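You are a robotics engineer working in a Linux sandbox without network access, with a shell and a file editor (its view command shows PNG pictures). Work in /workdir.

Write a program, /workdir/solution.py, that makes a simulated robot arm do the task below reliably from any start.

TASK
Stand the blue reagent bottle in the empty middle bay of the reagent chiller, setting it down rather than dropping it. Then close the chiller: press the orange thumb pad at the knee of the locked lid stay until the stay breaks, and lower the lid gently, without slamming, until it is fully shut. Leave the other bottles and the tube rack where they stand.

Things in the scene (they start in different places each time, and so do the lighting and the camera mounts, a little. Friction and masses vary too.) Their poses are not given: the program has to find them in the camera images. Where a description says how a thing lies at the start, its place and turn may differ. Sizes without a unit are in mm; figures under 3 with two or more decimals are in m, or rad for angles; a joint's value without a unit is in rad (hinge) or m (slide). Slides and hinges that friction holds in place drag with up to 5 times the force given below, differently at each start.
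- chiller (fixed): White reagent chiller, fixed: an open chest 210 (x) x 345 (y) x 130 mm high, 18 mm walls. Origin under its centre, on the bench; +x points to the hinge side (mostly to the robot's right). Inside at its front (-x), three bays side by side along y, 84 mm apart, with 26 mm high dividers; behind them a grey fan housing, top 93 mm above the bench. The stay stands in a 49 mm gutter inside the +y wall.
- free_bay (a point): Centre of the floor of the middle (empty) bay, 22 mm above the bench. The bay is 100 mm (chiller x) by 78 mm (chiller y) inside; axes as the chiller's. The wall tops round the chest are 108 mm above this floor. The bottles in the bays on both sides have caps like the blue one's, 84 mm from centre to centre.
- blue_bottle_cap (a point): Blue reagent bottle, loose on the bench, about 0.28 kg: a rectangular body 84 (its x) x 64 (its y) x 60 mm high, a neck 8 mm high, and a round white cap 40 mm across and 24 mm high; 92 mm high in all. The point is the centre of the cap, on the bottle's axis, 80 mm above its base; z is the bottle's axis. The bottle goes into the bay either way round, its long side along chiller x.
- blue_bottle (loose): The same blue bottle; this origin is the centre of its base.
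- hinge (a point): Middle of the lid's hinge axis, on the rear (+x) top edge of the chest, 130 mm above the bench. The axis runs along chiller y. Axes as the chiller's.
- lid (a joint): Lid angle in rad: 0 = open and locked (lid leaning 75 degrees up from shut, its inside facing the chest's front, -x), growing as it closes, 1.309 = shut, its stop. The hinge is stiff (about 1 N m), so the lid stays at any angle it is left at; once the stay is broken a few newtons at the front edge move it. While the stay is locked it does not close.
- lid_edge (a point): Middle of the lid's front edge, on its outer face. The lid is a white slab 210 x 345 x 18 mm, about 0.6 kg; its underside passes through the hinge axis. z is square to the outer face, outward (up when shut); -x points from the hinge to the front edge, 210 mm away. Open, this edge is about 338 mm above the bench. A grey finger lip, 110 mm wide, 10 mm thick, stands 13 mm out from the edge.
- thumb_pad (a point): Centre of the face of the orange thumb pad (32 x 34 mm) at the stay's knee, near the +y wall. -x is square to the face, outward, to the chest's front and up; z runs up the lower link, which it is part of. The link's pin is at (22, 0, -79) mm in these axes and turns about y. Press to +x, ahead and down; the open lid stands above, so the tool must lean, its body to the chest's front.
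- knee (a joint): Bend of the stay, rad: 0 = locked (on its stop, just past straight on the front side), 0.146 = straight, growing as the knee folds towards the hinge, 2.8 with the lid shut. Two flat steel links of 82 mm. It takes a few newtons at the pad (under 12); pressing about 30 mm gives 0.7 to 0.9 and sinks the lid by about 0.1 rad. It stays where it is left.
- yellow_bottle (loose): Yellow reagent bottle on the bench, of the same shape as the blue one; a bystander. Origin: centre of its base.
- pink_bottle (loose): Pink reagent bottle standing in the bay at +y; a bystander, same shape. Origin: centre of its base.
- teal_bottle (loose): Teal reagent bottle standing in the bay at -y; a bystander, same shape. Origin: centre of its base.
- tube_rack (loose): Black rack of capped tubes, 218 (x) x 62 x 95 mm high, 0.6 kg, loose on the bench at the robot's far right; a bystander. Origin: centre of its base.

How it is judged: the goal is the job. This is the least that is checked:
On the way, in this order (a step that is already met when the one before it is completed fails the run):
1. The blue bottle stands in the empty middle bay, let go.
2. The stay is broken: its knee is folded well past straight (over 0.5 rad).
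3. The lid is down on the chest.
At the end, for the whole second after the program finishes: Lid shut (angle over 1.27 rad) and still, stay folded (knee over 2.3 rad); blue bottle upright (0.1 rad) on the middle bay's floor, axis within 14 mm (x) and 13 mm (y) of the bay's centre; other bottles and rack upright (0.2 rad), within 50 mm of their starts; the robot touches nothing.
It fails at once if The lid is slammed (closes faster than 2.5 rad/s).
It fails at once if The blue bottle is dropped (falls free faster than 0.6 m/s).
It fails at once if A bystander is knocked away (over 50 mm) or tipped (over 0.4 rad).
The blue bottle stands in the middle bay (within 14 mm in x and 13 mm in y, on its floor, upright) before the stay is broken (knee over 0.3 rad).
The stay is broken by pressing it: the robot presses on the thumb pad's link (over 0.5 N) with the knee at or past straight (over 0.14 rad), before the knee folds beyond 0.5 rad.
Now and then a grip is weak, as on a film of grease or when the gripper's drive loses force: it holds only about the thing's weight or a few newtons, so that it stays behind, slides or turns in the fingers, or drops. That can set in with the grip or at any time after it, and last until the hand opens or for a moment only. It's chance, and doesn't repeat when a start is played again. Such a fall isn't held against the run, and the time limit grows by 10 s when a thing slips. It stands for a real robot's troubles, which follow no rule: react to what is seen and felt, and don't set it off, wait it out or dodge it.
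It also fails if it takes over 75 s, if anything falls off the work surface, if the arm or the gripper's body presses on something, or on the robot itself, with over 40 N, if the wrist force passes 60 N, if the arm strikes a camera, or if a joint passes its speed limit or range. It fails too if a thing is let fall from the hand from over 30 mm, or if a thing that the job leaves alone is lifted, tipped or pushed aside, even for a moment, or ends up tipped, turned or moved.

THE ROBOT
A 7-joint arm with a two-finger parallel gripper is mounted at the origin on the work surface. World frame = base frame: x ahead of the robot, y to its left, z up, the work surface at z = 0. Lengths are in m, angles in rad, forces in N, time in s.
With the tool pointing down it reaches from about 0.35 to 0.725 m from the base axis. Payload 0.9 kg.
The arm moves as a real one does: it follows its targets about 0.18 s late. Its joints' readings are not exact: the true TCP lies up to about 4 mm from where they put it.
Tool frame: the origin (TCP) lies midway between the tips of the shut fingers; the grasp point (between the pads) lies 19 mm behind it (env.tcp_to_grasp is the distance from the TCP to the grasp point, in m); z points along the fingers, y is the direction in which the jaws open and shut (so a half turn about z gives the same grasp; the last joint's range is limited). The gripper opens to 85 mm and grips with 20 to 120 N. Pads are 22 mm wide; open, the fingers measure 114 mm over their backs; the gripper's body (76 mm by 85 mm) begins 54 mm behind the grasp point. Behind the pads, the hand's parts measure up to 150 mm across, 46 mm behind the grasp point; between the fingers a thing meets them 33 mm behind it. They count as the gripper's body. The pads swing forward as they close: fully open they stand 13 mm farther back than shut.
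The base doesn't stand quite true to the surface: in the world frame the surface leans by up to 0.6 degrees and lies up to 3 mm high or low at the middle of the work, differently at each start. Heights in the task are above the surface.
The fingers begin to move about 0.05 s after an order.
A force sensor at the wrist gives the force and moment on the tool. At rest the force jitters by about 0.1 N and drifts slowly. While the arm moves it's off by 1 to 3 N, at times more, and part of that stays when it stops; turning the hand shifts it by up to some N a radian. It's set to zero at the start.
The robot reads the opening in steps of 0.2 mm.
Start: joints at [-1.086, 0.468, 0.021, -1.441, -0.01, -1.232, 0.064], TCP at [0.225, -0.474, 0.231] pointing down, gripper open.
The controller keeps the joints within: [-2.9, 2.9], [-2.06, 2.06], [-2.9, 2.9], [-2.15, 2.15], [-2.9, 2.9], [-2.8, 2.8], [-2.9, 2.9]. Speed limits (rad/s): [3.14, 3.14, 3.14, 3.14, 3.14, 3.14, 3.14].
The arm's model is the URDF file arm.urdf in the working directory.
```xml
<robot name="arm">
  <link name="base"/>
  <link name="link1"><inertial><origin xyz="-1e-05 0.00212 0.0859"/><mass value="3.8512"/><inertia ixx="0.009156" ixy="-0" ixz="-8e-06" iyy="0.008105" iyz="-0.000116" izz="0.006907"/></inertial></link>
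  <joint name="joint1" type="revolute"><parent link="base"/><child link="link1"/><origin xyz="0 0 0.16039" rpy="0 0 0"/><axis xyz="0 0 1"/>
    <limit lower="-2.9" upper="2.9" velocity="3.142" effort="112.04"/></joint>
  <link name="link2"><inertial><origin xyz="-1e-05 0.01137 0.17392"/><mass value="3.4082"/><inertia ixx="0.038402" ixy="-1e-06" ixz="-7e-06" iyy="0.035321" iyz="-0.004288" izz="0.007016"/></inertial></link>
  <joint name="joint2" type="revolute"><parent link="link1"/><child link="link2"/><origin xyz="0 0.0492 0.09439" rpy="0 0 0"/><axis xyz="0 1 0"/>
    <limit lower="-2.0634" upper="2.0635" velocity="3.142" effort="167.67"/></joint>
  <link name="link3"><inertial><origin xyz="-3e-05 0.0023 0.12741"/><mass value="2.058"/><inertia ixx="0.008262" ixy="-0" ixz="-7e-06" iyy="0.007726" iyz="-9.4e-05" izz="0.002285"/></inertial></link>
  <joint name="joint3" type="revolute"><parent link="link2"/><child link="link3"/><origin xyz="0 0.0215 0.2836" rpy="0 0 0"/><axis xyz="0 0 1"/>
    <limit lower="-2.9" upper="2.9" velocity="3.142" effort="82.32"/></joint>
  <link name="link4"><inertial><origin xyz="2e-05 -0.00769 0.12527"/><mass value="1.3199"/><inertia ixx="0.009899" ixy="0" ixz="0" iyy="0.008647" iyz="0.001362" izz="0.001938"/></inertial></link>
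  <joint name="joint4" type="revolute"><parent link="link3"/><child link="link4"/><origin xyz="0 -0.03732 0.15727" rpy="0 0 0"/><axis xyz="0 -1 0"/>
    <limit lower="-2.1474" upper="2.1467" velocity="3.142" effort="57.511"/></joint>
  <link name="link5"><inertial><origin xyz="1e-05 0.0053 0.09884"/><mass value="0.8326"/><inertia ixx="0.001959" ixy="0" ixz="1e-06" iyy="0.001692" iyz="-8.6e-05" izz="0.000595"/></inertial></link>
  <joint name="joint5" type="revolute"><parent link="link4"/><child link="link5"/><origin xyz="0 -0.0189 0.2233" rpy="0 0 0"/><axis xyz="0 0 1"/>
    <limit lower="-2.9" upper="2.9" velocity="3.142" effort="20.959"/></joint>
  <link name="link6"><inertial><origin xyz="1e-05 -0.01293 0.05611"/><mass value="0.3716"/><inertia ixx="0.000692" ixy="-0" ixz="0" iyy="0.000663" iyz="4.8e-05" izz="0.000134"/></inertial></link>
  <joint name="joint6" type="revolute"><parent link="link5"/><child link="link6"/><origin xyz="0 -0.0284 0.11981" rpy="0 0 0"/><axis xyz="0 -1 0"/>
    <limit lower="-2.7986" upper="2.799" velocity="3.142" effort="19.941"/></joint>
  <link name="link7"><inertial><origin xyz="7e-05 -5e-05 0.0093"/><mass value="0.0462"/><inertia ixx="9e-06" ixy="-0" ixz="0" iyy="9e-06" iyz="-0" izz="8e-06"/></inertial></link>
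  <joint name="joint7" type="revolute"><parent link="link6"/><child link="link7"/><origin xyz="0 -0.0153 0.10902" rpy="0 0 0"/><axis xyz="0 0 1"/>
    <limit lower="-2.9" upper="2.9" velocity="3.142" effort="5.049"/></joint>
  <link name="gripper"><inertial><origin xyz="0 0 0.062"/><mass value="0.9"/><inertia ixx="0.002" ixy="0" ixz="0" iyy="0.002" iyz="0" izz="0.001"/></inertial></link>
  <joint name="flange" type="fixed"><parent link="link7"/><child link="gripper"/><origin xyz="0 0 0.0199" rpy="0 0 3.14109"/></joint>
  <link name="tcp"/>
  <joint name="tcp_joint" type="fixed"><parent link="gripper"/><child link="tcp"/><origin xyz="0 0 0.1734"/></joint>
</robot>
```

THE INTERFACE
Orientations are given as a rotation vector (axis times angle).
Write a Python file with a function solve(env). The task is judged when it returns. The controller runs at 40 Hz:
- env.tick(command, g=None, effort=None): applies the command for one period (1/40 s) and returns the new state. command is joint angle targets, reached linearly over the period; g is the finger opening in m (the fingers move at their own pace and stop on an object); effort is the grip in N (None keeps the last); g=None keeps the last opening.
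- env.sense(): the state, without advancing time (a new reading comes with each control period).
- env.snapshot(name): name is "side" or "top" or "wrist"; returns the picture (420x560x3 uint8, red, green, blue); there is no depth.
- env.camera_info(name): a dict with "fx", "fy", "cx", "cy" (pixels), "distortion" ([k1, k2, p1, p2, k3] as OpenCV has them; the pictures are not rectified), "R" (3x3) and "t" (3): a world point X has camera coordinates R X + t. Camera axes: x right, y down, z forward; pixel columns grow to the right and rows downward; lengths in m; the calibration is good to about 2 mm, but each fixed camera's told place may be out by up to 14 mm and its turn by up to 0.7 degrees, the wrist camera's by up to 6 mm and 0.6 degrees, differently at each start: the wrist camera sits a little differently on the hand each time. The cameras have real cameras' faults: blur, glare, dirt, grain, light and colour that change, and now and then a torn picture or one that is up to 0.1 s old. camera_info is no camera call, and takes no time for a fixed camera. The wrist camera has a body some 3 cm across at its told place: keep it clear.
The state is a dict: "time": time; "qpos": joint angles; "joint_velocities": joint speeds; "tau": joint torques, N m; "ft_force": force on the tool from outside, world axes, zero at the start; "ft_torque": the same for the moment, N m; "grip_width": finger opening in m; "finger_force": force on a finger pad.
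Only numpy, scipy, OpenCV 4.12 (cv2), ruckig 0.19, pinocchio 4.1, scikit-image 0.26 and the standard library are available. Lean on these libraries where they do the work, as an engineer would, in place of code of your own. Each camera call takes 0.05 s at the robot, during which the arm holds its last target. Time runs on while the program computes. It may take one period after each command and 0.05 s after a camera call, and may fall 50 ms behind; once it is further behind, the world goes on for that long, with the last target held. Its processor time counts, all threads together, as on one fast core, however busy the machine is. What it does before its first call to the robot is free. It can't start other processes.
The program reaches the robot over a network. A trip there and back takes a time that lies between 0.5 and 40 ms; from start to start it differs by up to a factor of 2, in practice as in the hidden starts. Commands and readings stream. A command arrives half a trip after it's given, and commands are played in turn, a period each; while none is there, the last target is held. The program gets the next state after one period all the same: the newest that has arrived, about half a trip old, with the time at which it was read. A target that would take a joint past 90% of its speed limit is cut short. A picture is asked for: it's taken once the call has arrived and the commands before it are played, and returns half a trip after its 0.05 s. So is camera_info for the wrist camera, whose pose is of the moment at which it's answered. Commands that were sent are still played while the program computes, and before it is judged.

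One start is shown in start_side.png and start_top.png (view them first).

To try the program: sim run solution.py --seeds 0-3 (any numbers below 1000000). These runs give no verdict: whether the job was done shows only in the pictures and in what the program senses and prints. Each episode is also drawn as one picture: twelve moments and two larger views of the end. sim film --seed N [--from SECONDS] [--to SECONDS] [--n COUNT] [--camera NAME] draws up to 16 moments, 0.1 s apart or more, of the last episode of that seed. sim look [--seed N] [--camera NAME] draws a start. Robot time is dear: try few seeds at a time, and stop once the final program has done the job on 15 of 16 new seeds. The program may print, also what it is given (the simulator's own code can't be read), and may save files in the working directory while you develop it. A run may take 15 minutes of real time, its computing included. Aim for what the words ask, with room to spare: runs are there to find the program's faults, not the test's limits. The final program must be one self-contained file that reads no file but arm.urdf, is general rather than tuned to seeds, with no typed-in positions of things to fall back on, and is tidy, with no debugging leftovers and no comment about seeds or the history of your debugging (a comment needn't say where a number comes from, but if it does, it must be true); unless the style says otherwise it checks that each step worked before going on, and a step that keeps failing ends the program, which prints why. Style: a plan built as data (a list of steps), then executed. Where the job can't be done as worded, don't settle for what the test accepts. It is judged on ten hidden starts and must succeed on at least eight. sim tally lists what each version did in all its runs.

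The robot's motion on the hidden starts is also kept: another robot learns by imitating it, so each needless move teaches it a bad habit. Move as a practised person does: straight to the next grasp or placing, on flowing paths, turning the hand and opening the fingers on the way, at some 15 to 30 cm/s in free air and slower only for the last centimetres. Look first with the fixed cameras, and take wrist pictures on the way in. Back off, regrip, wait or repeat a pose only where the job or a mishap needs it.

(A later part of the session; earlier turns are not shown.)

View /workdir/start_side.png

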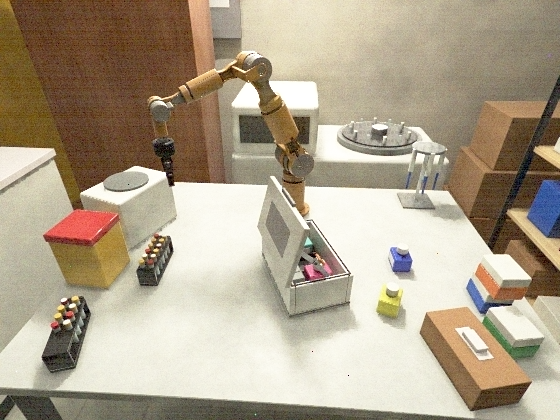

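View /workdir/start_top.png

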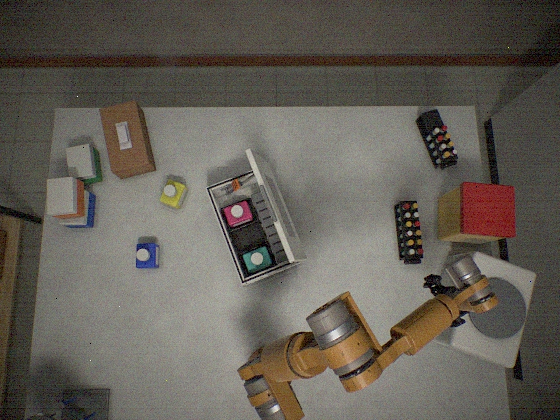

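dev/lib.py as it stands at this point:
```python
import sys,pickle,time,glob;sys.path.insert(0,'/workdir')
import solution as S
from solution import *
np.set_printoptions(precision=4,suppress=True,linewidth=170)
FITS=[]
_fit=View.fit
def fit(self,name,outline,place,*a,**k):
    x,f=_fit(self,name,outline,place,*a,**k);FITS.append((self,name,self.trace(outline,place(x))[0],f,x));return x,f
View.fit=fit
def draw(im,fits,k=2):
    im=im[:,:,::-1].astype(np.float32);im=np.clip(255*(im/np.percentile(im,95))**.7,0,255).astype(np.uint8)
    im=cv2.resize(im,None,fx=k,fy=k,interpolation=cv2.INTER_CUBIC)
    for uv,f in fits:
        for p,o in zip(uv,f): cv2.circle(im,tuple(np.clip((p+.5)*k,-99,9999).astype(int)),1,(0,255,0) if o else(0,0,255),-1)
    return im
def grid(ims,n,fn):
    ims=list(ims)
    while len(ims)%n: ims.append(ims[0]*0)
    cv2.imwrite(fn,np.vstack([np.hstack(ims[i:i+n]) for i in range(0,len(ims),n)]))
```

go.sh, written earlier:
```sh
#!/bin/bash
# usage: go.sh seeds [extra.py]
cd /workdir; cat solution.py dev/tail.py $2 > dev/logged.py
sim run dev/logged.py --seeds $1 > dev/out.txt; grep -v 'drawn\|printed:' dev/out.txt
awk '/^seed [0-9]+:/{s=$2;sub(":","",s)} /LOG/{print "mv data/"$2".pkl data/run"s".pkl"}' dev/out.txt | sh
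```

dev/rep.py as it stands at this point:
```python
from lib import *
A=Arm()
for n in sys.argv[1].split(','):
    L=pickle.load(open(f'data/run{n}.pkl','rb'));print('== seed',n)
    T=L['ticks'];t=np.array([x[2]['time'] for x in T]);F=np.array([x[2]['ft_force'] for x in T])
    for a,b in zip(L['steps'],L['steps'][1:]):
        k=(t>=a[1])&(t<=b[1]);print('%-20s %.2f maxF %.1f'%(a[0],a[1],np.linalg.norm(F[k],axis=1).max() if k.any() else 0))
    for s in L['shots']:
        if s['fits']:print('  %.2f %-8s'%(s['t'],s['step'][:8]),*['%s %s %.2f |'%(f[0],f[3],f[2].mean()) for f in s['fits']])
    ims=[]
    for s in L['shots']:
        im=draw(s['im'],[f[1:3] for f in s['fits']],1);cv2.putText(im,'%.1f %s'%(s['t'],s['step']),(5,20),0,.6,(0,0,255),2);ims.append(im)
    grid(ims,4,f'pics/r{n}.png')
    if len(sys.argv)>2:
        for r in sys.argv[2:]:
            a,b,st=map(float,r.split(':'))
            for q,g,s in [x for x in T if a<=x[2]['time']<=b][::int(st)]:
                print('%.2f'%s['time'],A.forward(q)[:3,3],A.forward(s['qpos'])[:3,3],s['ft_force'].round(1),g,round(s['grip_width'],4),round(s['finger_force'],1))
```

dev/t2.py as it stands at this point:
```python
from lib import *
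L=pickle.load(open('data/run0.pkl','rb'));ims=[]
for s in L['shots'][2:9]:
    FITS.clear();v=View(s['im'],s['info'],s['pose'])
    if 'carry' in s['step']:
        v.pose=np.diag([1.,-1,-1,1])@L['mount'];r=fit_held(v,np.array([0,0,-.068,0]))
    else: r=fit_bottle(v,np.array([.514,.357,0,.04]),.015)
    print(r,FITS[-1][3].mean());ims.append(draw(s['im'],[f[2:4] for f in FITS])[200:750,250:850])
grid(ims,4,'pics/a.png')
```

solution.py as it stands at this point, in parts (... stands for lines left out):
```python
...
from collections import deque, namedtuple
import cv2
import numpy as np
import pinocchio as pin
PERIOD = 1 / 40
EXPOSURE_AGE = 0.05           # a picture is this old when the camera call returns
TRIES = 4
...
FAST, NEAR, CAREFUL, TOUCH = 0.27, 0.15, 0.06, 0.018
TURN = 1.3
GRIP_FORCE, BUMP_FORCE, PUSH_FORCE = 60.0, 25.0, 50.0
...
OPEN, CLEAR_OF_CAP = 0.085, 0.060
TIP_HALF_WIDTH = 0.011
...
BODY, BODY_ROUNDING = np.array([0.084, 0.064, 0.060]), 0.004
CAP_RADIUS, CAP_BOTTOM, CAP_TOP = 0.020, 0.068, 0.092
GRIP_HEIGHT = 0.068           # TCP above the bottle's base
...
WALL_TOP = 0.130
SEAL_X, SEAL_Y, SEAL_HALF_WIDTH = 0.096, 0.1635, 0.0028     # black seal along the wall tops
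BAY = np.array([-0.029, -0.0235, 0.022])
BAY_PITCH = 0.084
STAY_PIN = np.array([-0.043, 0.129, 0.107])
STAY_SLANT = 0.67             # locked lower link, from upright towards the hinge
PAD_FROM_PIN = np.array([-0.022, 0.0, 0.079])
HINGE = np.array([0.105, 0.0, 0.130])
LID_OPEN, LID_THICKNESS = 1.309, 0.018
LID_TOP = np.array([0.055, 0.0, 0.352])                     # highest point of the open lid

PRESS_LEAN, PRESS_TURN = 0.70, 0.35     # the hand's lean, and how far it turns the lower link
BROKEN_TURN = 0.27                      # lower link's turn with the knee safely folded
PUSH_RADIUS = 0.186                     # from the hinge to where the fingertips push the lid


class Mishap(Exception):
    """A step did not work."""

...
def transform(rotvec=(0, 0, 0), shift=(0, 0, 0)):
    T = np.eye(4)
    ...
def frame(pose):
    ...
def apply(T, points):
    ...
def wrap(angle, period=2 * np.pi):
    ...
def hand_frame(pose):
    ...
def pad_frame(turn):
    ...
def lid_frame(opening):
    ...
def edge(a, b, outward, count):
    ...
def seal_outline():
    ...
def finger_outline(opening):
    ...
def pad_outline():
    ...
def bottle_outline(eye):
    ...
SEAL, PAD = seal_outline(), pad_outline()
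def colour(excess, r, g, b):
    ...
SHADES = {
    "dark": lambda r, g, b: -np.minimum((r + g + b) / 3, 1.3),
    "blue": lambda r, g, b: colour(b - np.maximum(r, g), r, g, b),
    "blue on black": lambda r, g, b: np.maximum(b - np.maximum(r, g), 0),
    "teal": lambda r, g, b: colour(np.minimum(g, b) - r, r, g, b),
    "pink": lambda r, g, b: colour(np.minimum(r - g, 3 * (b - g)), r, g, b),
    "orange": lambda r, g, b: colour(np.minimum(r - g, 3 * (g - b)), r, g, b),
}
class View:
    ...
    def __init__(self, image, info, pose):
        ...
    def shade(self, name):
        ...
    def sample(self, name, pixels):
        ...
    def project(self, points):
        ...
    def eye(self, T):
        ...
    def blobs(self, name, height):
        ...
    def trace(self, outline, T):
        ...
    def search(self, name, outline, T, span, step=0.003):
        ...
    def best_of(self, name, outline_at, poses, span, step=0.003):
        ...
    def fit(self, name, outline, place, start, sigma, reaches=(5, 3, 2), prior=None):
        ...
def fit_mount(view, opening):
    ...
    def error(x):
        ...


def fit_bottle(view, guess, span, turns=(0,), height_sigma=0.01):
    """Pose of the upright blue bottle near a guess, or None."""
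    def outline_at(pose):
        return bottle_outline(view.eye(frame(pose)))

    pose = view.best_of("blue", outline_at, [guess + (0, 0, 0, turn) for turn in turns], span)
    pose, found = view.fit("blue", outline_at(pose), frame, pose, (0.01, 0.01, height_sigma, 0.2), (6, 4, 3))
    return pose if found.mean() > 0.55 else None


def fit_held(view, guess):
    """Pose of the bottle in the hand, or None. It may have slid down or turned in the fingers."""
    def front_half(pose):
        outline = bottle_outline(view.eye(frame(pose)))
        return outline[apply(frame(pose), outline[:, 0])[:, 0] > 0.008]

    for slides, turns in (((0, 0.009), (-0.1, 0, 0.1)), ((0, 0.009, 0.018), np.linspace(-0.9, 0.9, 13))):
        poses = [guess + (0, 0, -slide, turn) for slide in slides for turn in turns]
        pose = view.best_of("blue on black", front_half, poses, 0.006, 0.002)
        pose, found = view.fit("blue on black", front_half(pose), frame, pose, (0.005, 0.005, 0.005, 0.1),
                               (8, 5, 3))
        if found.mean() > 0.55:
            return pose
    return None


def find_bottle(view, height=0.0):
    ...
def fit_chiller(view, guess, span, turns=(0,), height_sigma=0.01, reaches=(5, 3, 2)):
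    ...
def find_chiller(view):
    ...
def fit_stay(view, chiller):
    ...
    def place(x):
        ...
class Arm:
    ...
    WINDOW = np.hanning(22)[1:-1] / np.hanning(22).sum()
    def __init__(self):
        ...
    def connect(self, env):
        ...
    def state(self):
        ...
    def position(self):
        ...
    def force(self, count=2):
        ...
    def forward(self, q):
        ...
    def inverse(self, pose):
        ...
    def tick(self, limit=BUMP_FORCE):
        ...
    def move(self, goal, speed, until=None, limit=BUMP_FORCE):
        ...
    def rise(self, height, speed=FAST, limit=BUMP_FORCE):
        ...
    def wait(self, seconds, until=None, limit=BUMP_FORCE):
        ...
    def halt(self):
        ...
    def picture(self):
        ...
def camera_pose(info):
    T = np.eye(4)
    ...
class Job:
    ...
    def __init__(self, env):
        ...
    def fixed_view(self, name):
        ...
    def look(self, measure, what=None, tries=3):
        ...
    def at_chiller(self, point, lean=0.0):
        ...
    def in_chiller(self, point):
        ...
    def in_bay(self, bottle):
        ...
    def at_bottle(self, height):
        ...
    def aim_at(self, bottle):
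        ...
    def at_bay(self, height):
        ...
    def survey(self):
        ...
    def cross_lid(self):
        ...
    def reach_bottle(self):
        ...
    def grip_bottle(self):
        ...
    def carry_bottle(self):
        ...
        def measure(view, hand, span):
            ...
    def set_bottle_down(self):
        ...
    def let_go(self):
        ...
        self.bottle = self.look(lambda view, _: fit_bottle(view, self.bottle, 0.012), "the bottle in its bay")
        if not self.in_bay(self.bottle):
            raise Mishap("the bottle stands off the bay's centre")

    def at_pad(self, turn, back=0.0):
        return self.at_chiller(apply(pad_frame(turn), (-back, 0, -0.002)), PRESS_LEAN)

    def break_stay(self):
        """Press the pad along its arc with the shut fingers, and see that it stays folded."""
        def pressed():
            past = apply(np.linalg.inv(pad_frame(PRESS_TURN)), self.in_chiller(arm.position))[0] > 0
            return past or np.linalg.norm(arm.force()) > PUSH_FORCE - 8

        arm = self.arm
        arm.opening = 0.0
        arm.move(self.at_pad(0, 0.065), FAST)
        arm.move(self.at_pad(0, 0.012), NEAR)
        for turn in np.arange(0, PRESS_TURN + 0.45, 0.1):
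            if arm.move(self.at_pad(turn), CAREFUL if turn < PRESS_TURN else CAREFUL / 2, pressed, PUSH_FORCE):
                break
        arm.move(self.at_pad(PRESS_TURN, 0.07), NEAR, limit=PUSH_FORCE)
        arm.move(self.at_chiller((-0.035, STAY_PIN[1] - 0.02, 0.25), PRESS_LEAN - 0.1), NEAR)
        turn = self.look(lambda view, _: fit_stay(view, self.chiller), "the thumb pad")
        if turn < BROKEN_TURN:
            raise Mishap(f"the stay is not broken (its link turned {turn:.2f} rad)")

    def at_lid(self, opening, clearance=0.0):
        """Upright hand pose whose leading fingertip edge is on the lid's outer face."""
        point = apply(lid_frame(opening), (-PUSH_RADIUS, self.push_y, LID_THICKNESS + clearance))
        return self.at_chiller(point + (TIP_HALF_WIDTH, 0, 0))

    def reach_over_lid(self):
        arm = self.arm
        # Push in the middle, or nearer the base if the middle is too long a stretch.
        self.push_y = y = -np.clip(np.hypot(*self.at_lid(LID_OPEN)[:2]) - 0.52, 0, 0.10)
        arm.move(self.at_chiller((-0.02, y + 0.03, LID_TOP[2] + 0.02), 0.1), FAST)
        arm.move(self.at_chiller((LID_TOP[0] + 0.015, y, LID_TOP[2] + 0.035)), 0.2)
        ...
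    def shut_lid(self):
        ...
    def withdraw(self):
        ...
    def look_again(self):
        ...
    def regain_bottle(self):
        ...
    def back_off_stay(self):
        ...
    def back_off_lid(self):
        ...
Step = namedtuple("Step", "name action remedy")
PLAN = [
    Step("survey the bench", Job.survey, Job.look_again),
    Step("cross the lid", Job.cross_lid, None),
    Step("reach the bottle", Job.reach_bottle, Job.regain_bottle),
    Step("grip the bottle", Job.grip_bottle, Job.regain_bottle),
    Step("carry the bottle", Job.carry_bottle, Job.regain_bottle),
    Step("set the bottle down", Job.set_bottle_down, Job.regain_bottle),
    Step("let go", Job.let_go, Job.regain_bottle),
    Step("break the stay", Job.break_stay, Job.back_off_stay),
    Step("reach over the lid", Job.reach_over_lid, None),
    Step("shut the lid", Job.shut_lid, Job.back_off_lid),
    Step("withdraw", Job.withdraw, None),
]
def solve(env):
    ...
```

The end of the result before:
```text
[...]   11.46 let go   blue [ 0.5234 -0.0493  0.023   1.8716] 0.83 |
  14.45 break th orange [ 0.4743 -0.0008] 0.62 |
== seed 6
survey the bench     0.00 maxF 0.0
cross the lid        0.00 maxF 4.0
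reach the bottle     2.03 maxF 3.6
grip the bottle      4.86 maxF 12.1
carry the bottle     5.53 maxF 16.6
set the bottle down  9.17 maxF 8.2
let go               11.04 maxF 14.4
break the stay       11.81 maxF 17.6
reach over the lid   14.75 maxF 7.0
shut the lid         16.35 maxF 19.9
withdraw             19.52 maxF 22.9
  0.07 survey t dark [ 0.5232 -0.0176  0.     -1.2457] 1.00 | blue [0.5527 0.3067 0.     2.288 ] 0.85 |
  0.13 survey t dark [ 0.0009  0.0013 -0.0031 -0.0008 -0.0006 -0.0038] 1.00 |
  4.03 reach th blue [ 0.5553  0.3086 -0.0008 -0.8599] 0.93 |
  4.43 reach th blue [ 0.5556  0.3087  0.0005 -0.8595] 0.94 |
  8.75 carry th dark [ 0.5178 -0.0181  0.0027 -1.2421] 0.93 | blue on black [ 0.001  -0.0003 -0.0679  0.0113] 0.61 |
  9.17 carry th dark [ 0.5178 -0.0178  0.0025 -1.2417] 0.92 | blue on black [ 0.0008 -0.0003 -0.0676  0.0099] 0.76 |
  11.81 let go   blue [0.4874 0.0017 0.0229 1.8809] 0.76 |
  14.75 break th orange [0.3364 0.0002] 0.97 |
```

```bash
cd /workdir; cat > dev/sheet.py <<'E'
from lib import *
rows=[]
for n in sys.argv[1].split(','):
    L=pickle.load(open(f'data/run{n}.pkl','rb'))
    for st in('carry','let go','break'):
        c=[s for s in L['shots'] if s['step'].startswith(st)];s=c[-1] if c else L['shots'][-1]
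        rows.append(draw(s['im'],[f[1:3] for f in s['fits']],1))
    s=L['shots'][-3];im=cv2.resize(draw(s['im'],[],1)[150:360,170:450],(560,420),interpolation=cv2.INTER_CUBIC);cv2.putText(im,n,(5,30),0,1,(0,0,255),2);rows.append(im)
grid(rows,4,'pics/a.png')
E
python dev/sheet.py 1,2,4,5; python dev/rep.py 5 13:14.5:2 | tail -30; sim film --seed 5 --from 12.5 --to 14.5 --n 8 --camera wrist
```

View /workdir/pics/a.png

```text
  14.45 break th orange [ 0.4743 -0.0008] 0.62 |
13.01 [ 0.6776 -0.0312  0.1746] [ 0.6748 -0.0212  0.1819] [-0.9 -1.2  0.2] 0.0 0.0 0.0
13.06 [ 0.6783 -0.0337  0.1729] [ 0.6756 -0.0239  0.1799] [-0.  -0.2  0.3] 0.0 0.0 0.0
13.11 [ 0.679  -0.0361  0.1713] [ 0.6764 -0.0259  0.1787] [-5.2  5.7  7.7] 0.0 -0.0 5.6
13.16 [ 0.6797 -0.0382  0.1697] [ 0.677  -0.0279  0.1778] [-7.1  5.6  7.8] 0.0 -0.0 5.5
13.21 [ 0.6802 -0.04    0.1683] [ 0.6777 -0.0303  0.1765] [-6.8  4.6  7.5] 0.0 -0.0 5.2
13.26 [ 0.6807 -0.0416  0.1669] [ 0.6784 -0.0329  0.175 ] [-6.9  4.8  8.2] 0.0 -0.0 5.4
13.31 [ 0.6811 -0.0429  0.1658] [ 0.6791 -0.0353  0.1737] [-7.1  5.2  9.6] 0.0 -0.0 6.2
13.36 [ 0.6814 -0.044   0.1647] [ 0.6797 -0.0373  0.1724] [-7.3  5.6 10.9] 0.0 -0.0 6.6
13.41 [ 0.6817 -0.045   0.1637] [ 0.6802 -0.039   0.1712] [-8.3  5.6 12.2] 0.0 0.0 7.1
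13.46 [ 0.682  -0.046   0.1627] [ 0.6806 -0.0404  0.1702] [-8.9  6.6 14. ] 0.0 0.0 8.1
13.51 [ 0.6823 -0.047   0.1616] [ 0.681  -0.0417  0.1693] [-9.8  6.1 14.9] 0.0 0.0 8.7
13.56 [ 0.6826 -0.048   0.1606] [ 0.6814 -0.0427  0.1685] [-10.8   6.8  16.5] 0.0 -0.0 9.1
13.61 [ 0.6829 -0.0489  0.1595] [ 0.6817 -0.0438  0.1677] [-10.9   7.6  16.4] 0.0 -0.0 9.5
13.66 [ 0.6832 -0.0498  0.1584] [ 0.682  -0.0449  0.1668] [-11.1   6.9  16.8] 0.0 -0.0 9.9
13.71 [ 0.6822 -0.0454  0.1664] [ 0.6824 -0.0459  0.166 ] [-11.7   7.4  17.1] 0.0 -0.0 10.2
13.76 [ 0.6822 -0.0453  0.1666] [ 0.6826 -0.0468  0.1653] [-9.8  6.6 16.2] 0.0 -0.0 9.9
13.81 [ 0.6821 -0.045   0.167 ] [ 0.6826 -0.0468  0.1653] [-9.7  7.3 15.5] 0.0 -0.0 9.5
13.86 [ 0.6818 -0.0443  0.1683] [ 0.6825 -0.0468  0.1653] [-8.4  7.5 14.5] 0.0 -0.0 8.8
13.91 [ 0.6814 -0.0429  0.1705] [ 0.6825 -0.0469  0.1654] [-5.8  8.  12.2] 0.0 -0.0 7.8
13.96 [ 0.6807 -0.0407  0.1738] [ 0.6824 -0.0469  0.1655] [-3.1  7.8  7.5] 0.0 -0.0 5.5
14.01 [ 0.6799 -0.0379  0.1783] [ 0.6822 -0.0468  0.1657] [1.5 1.6 0.9] 0.0 -0.0 0.6
14.06 [ 0.6788 -0.0345  0.1837] [ 0.6806 -0.0477  0.1669] [-0.2 -1.3 -1.3] 0.0 0.0 0.0
14.11 [ 0.6777 -0.0308  0.1896] [ 0.6792 -0.0471  0.1695] [-1.  -0.9 -0.5] 0.0 0.0 0.0
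14.16 [ 0.6765 -0.027   0.1957] [ 0.6786 -0.0445  0.1737] [-1.4 -1.2  0.4] 0.0 0.0 0.0
14.21 [ 0.6753 -0.0231  0.2018] [ 0.6782 -0.0405  0.179 ] [0.3 0.1 0. ] 0.0 0.0 0.0
14.26 [ 0.6739 -0.0193  0.2079] [ 0.6777 -0.036   0.1851] [ 0.9 -0.6 -1.2] 0.0 0.0 0.0
14.31 [ 0.6722 -0.0159  0.214 ] [ 0.6769 -0.0315  0.1914] [1.  0.2 0.1] 0.0 0.0 0.0
14.36 [ 0.67   -0.0129  0.22  ] [ 0.6759 -0.027   0.1976] [ 1.  -1.  -0.3] 0.0 0.0 0.0
14.47 [ 0.6671 -0.0104  0.2258] [ 0.6726 -0.0178  0.2116] [ 0.4 -0.5  0.3] 0.0 0.0 0.0
picture: /workdir/pics/part_1_5.png
```

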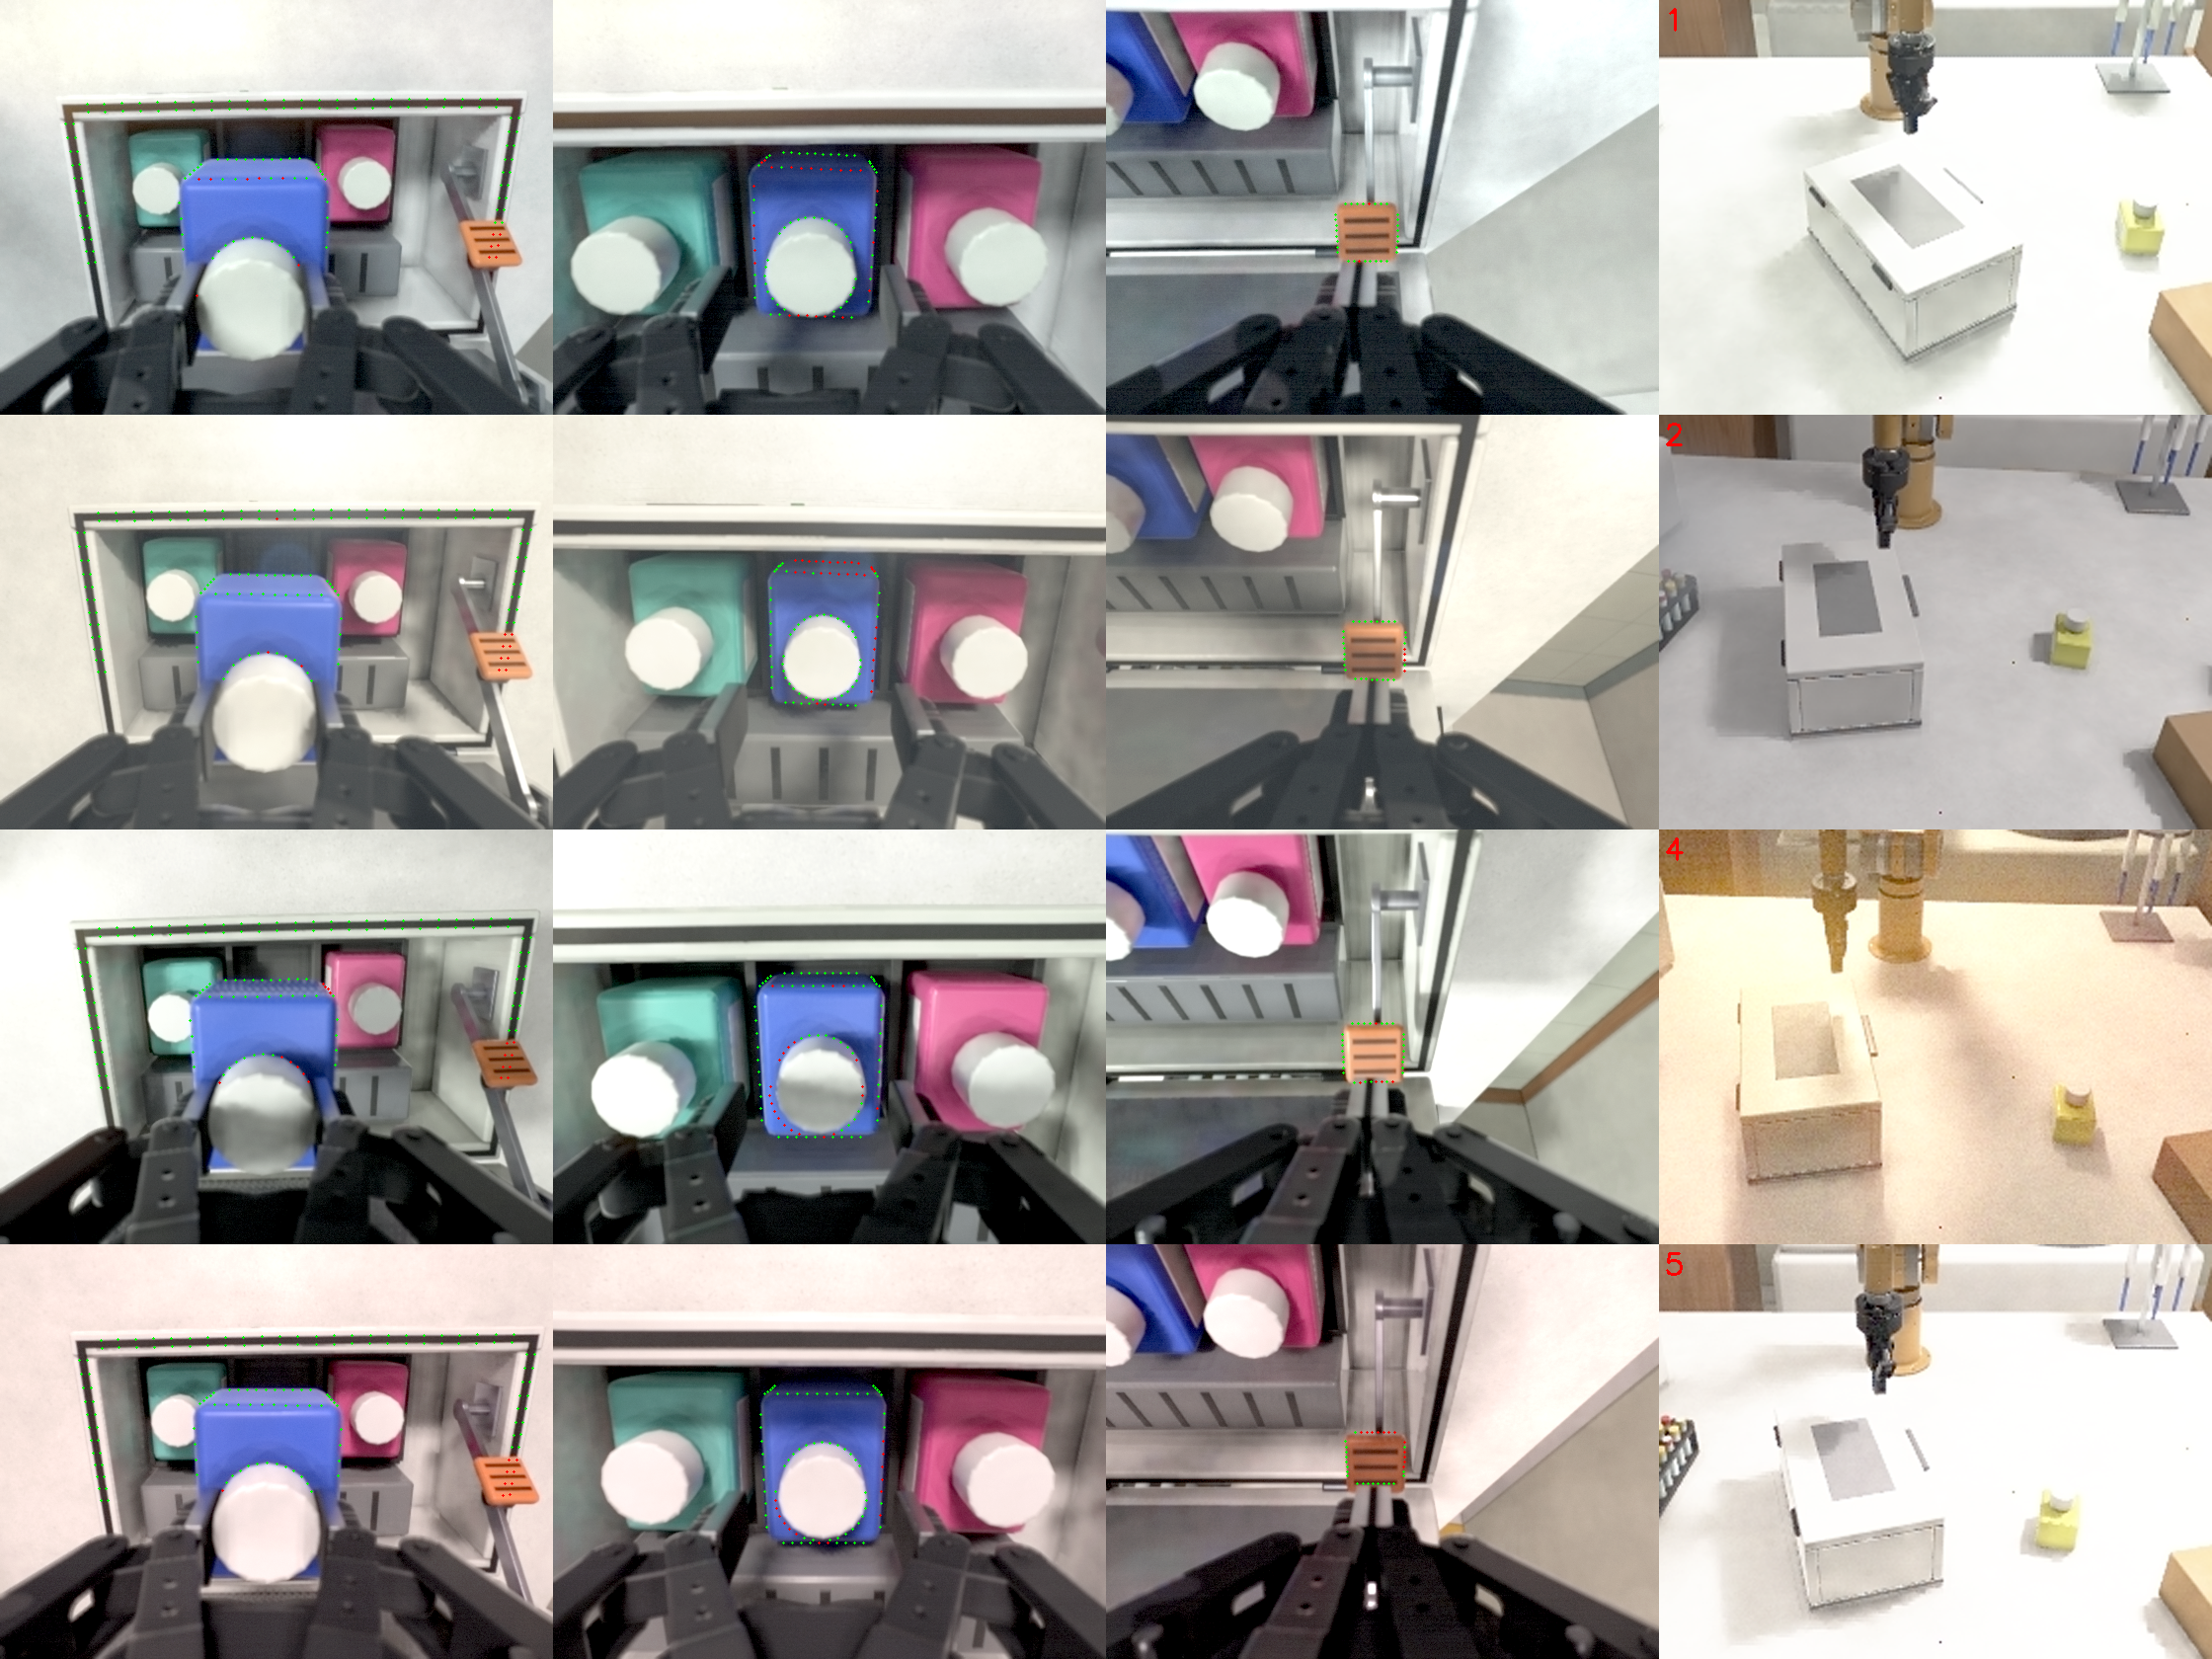

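```bash
cd /workdir; cat > dev/ed.py <<'E'
s=open('/workdir/solution.py').read()
def rep(a,b):
    global s
    assert s.count(a)==1,(a,s.count(a));s=s.replace(a,b)
def between(a,b,new):
    global s
    i=s.index(a);j=s.index(b,i);s=s[:i]+new+s[j:]
def save(): open('/workdir/solution.py','w').write(s)
E
cd dev; python - <<'E'
from ed import *
between('''    pose = view.best_of("blue", outline_at''','def fit_held','''    for shade in ("blue", "blue on black"):
        pose = view.best_of(shade, outline_at, [guess + (0, 0, 0, turn) for turn in turns], span)
        pose, found = view.fit(shade, outline_at(pose), frame, pose, (0.01, 0.01, height_sigma, 0.2), (6, 4, 3))
        if found.mean() > 0.55:
            return pose
    return None


''')
rep("PRESS_TURN = 0.70, 0.35 ","PRESS_TURN = 0.70, 0.39 ")
rep("BROKEN_TURN = 0.27 ","BROKEN_TURN = 0.29 ")
between("    def break_stay","    def at_lid",'''    def break_stay(self):
        """Press the pad along its arc with the shut fingers, and see that it stays back."""
        def felt_turn():
            x, _, z = self.in_chiller(arm.position) - STAY_PIN
            return np.arctan2(x, z) - STAY_SLANT - np.arctan2(PAD_FROM_PIN[0], PAD_FROM_PIN[2])

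        def pressed():
            return felt_turn() > PRESS_TURN or np.linalg.norm(arm.force()) > PUSH_FORCE - 8

        arm = self.arm
        arm.opening = 0.0
        arm.move(self.at_pad(0, 0.065), FAST)
        arm.move(self.at_pad(0, 0.012), NEAR)
        free = arm.force(6)
        for turn in np.arange(0, PRESS_TURN + 0.45, 0.1):
            if arm.move(self.at_pad(turn), CAREFUL if turn < PRESS_TURN else CAREFUL / 2, pressed, PUSH_FORCE):
                break
        turn, resisted = felt_turn(), np.linalg.norm(arm.force() - free) > 3
        arm.move(self.at_pad(turn, 0.07), NEAR, limit=np.inf)
        arm.move(self.at_chiller((-0.035, STAY_PIN[1] - 0.02, 0.25), PRESS_LEAN - 0.1), NEAR)
        seen = self.look(lambda view, _: fit_stay(view, self.chiller), tries=2)
        if turn < BROKEN_TURN or not (resisted if seen is None else seen > BROKEN_TURN / 2):
            raise Mishap("the stay is not broken")

''')
save()
E
cd ..; cat > dev/drop.py <<'E'
_D={'t':None}
def _hook(s,g):
    # let the bottle go once, at a moment taken from a queue file
    if not _L['steps'] or not _L['ticks']: return g
    if 'when' not in _D:
        for k,w in enumerate(open('/workdir/dev/when.txt').read().split()):
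            try: _os.mkdir('/workdir/data/lock%d'%k)
            except FileExistsError: continue
            _D['when']=float(w);print('drop at',w);break
    c=[x for x in _L['steps'] if x[0].startswith('carry')]
    t=_L['ticks'][-1][2]['time']
    if c and 0<t-c[0][1]-_D['when']<0.3: return 0.044
    return g
E
echo 0.2 0.9 1.4 1.9 > dev/when.txt; rm -rf data/lock*; dev/go.sh 7-10 dev/drop.py
```

```text
seed 7: ran (25.09 s)
  peaks (forces smoothed over 0.04 s; joint_speed as a share of its limit): {'wrist_N': 29.53, 'joint_speed': 0.41}
    drop at 0.2
    6.1 s, carry the bottle: the bottle slipped out of the fingers
    Done in 23.6 s: the bottle is in its bay and the lid is shut.
    LOG r215241_19285
seed 8: ran (29.63 s)
  peaks (forces smoothed over 0.04 s; joint_speed as a share of its limit): {'wrist_N': 25.66, 'joint_speed': 0.26}
    drop at 0.9
    6.4 s, carry the bottle: the bottle slipped out of the fingers
    11.6 s, grip the bottle: the fingers did not close on the cap
    16.1 s, grip the bottle: the fingers did not close on the cap
    20.8 s, grip the bottle: the fingers did not close on the cap
    23.7 s, reach the bottle: the wrist camera does not see the blue bottle
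    28.1 s, grip the bottle: the fingers did not close on the cap
    Giving up at 'grip the bottle': this step keeps failing
    LOG r215246_19289
seed 9: ran (26.35 s)
  peaks (forces smoothed over 0.04 s; joint_speed as a share of its limit): {'wrist_N': 22.7, 'joint_speed': 0.45}
    drop at 1.4
    7.4 s, carry the bottle: the bottle slipped out of the fingers
    Done in 24.9 s: the bottle is in its bay and the lid is shut.
    LOG r215241_19290
seed 10: ran (26.72 s)
  peaks (forces smoothed over 0.04 s; joint_speed as a share of its limit): {'wrist_N': 26.25, 'joint_speed': 0.44}
    drop at 1.9
    7.8 s, carry the bottle: the bottle slipped out of the fingers
    Done in 25.2 s: the bottle is in its bay and the lid is shut.
    LOG r215241_19288
4 run
```

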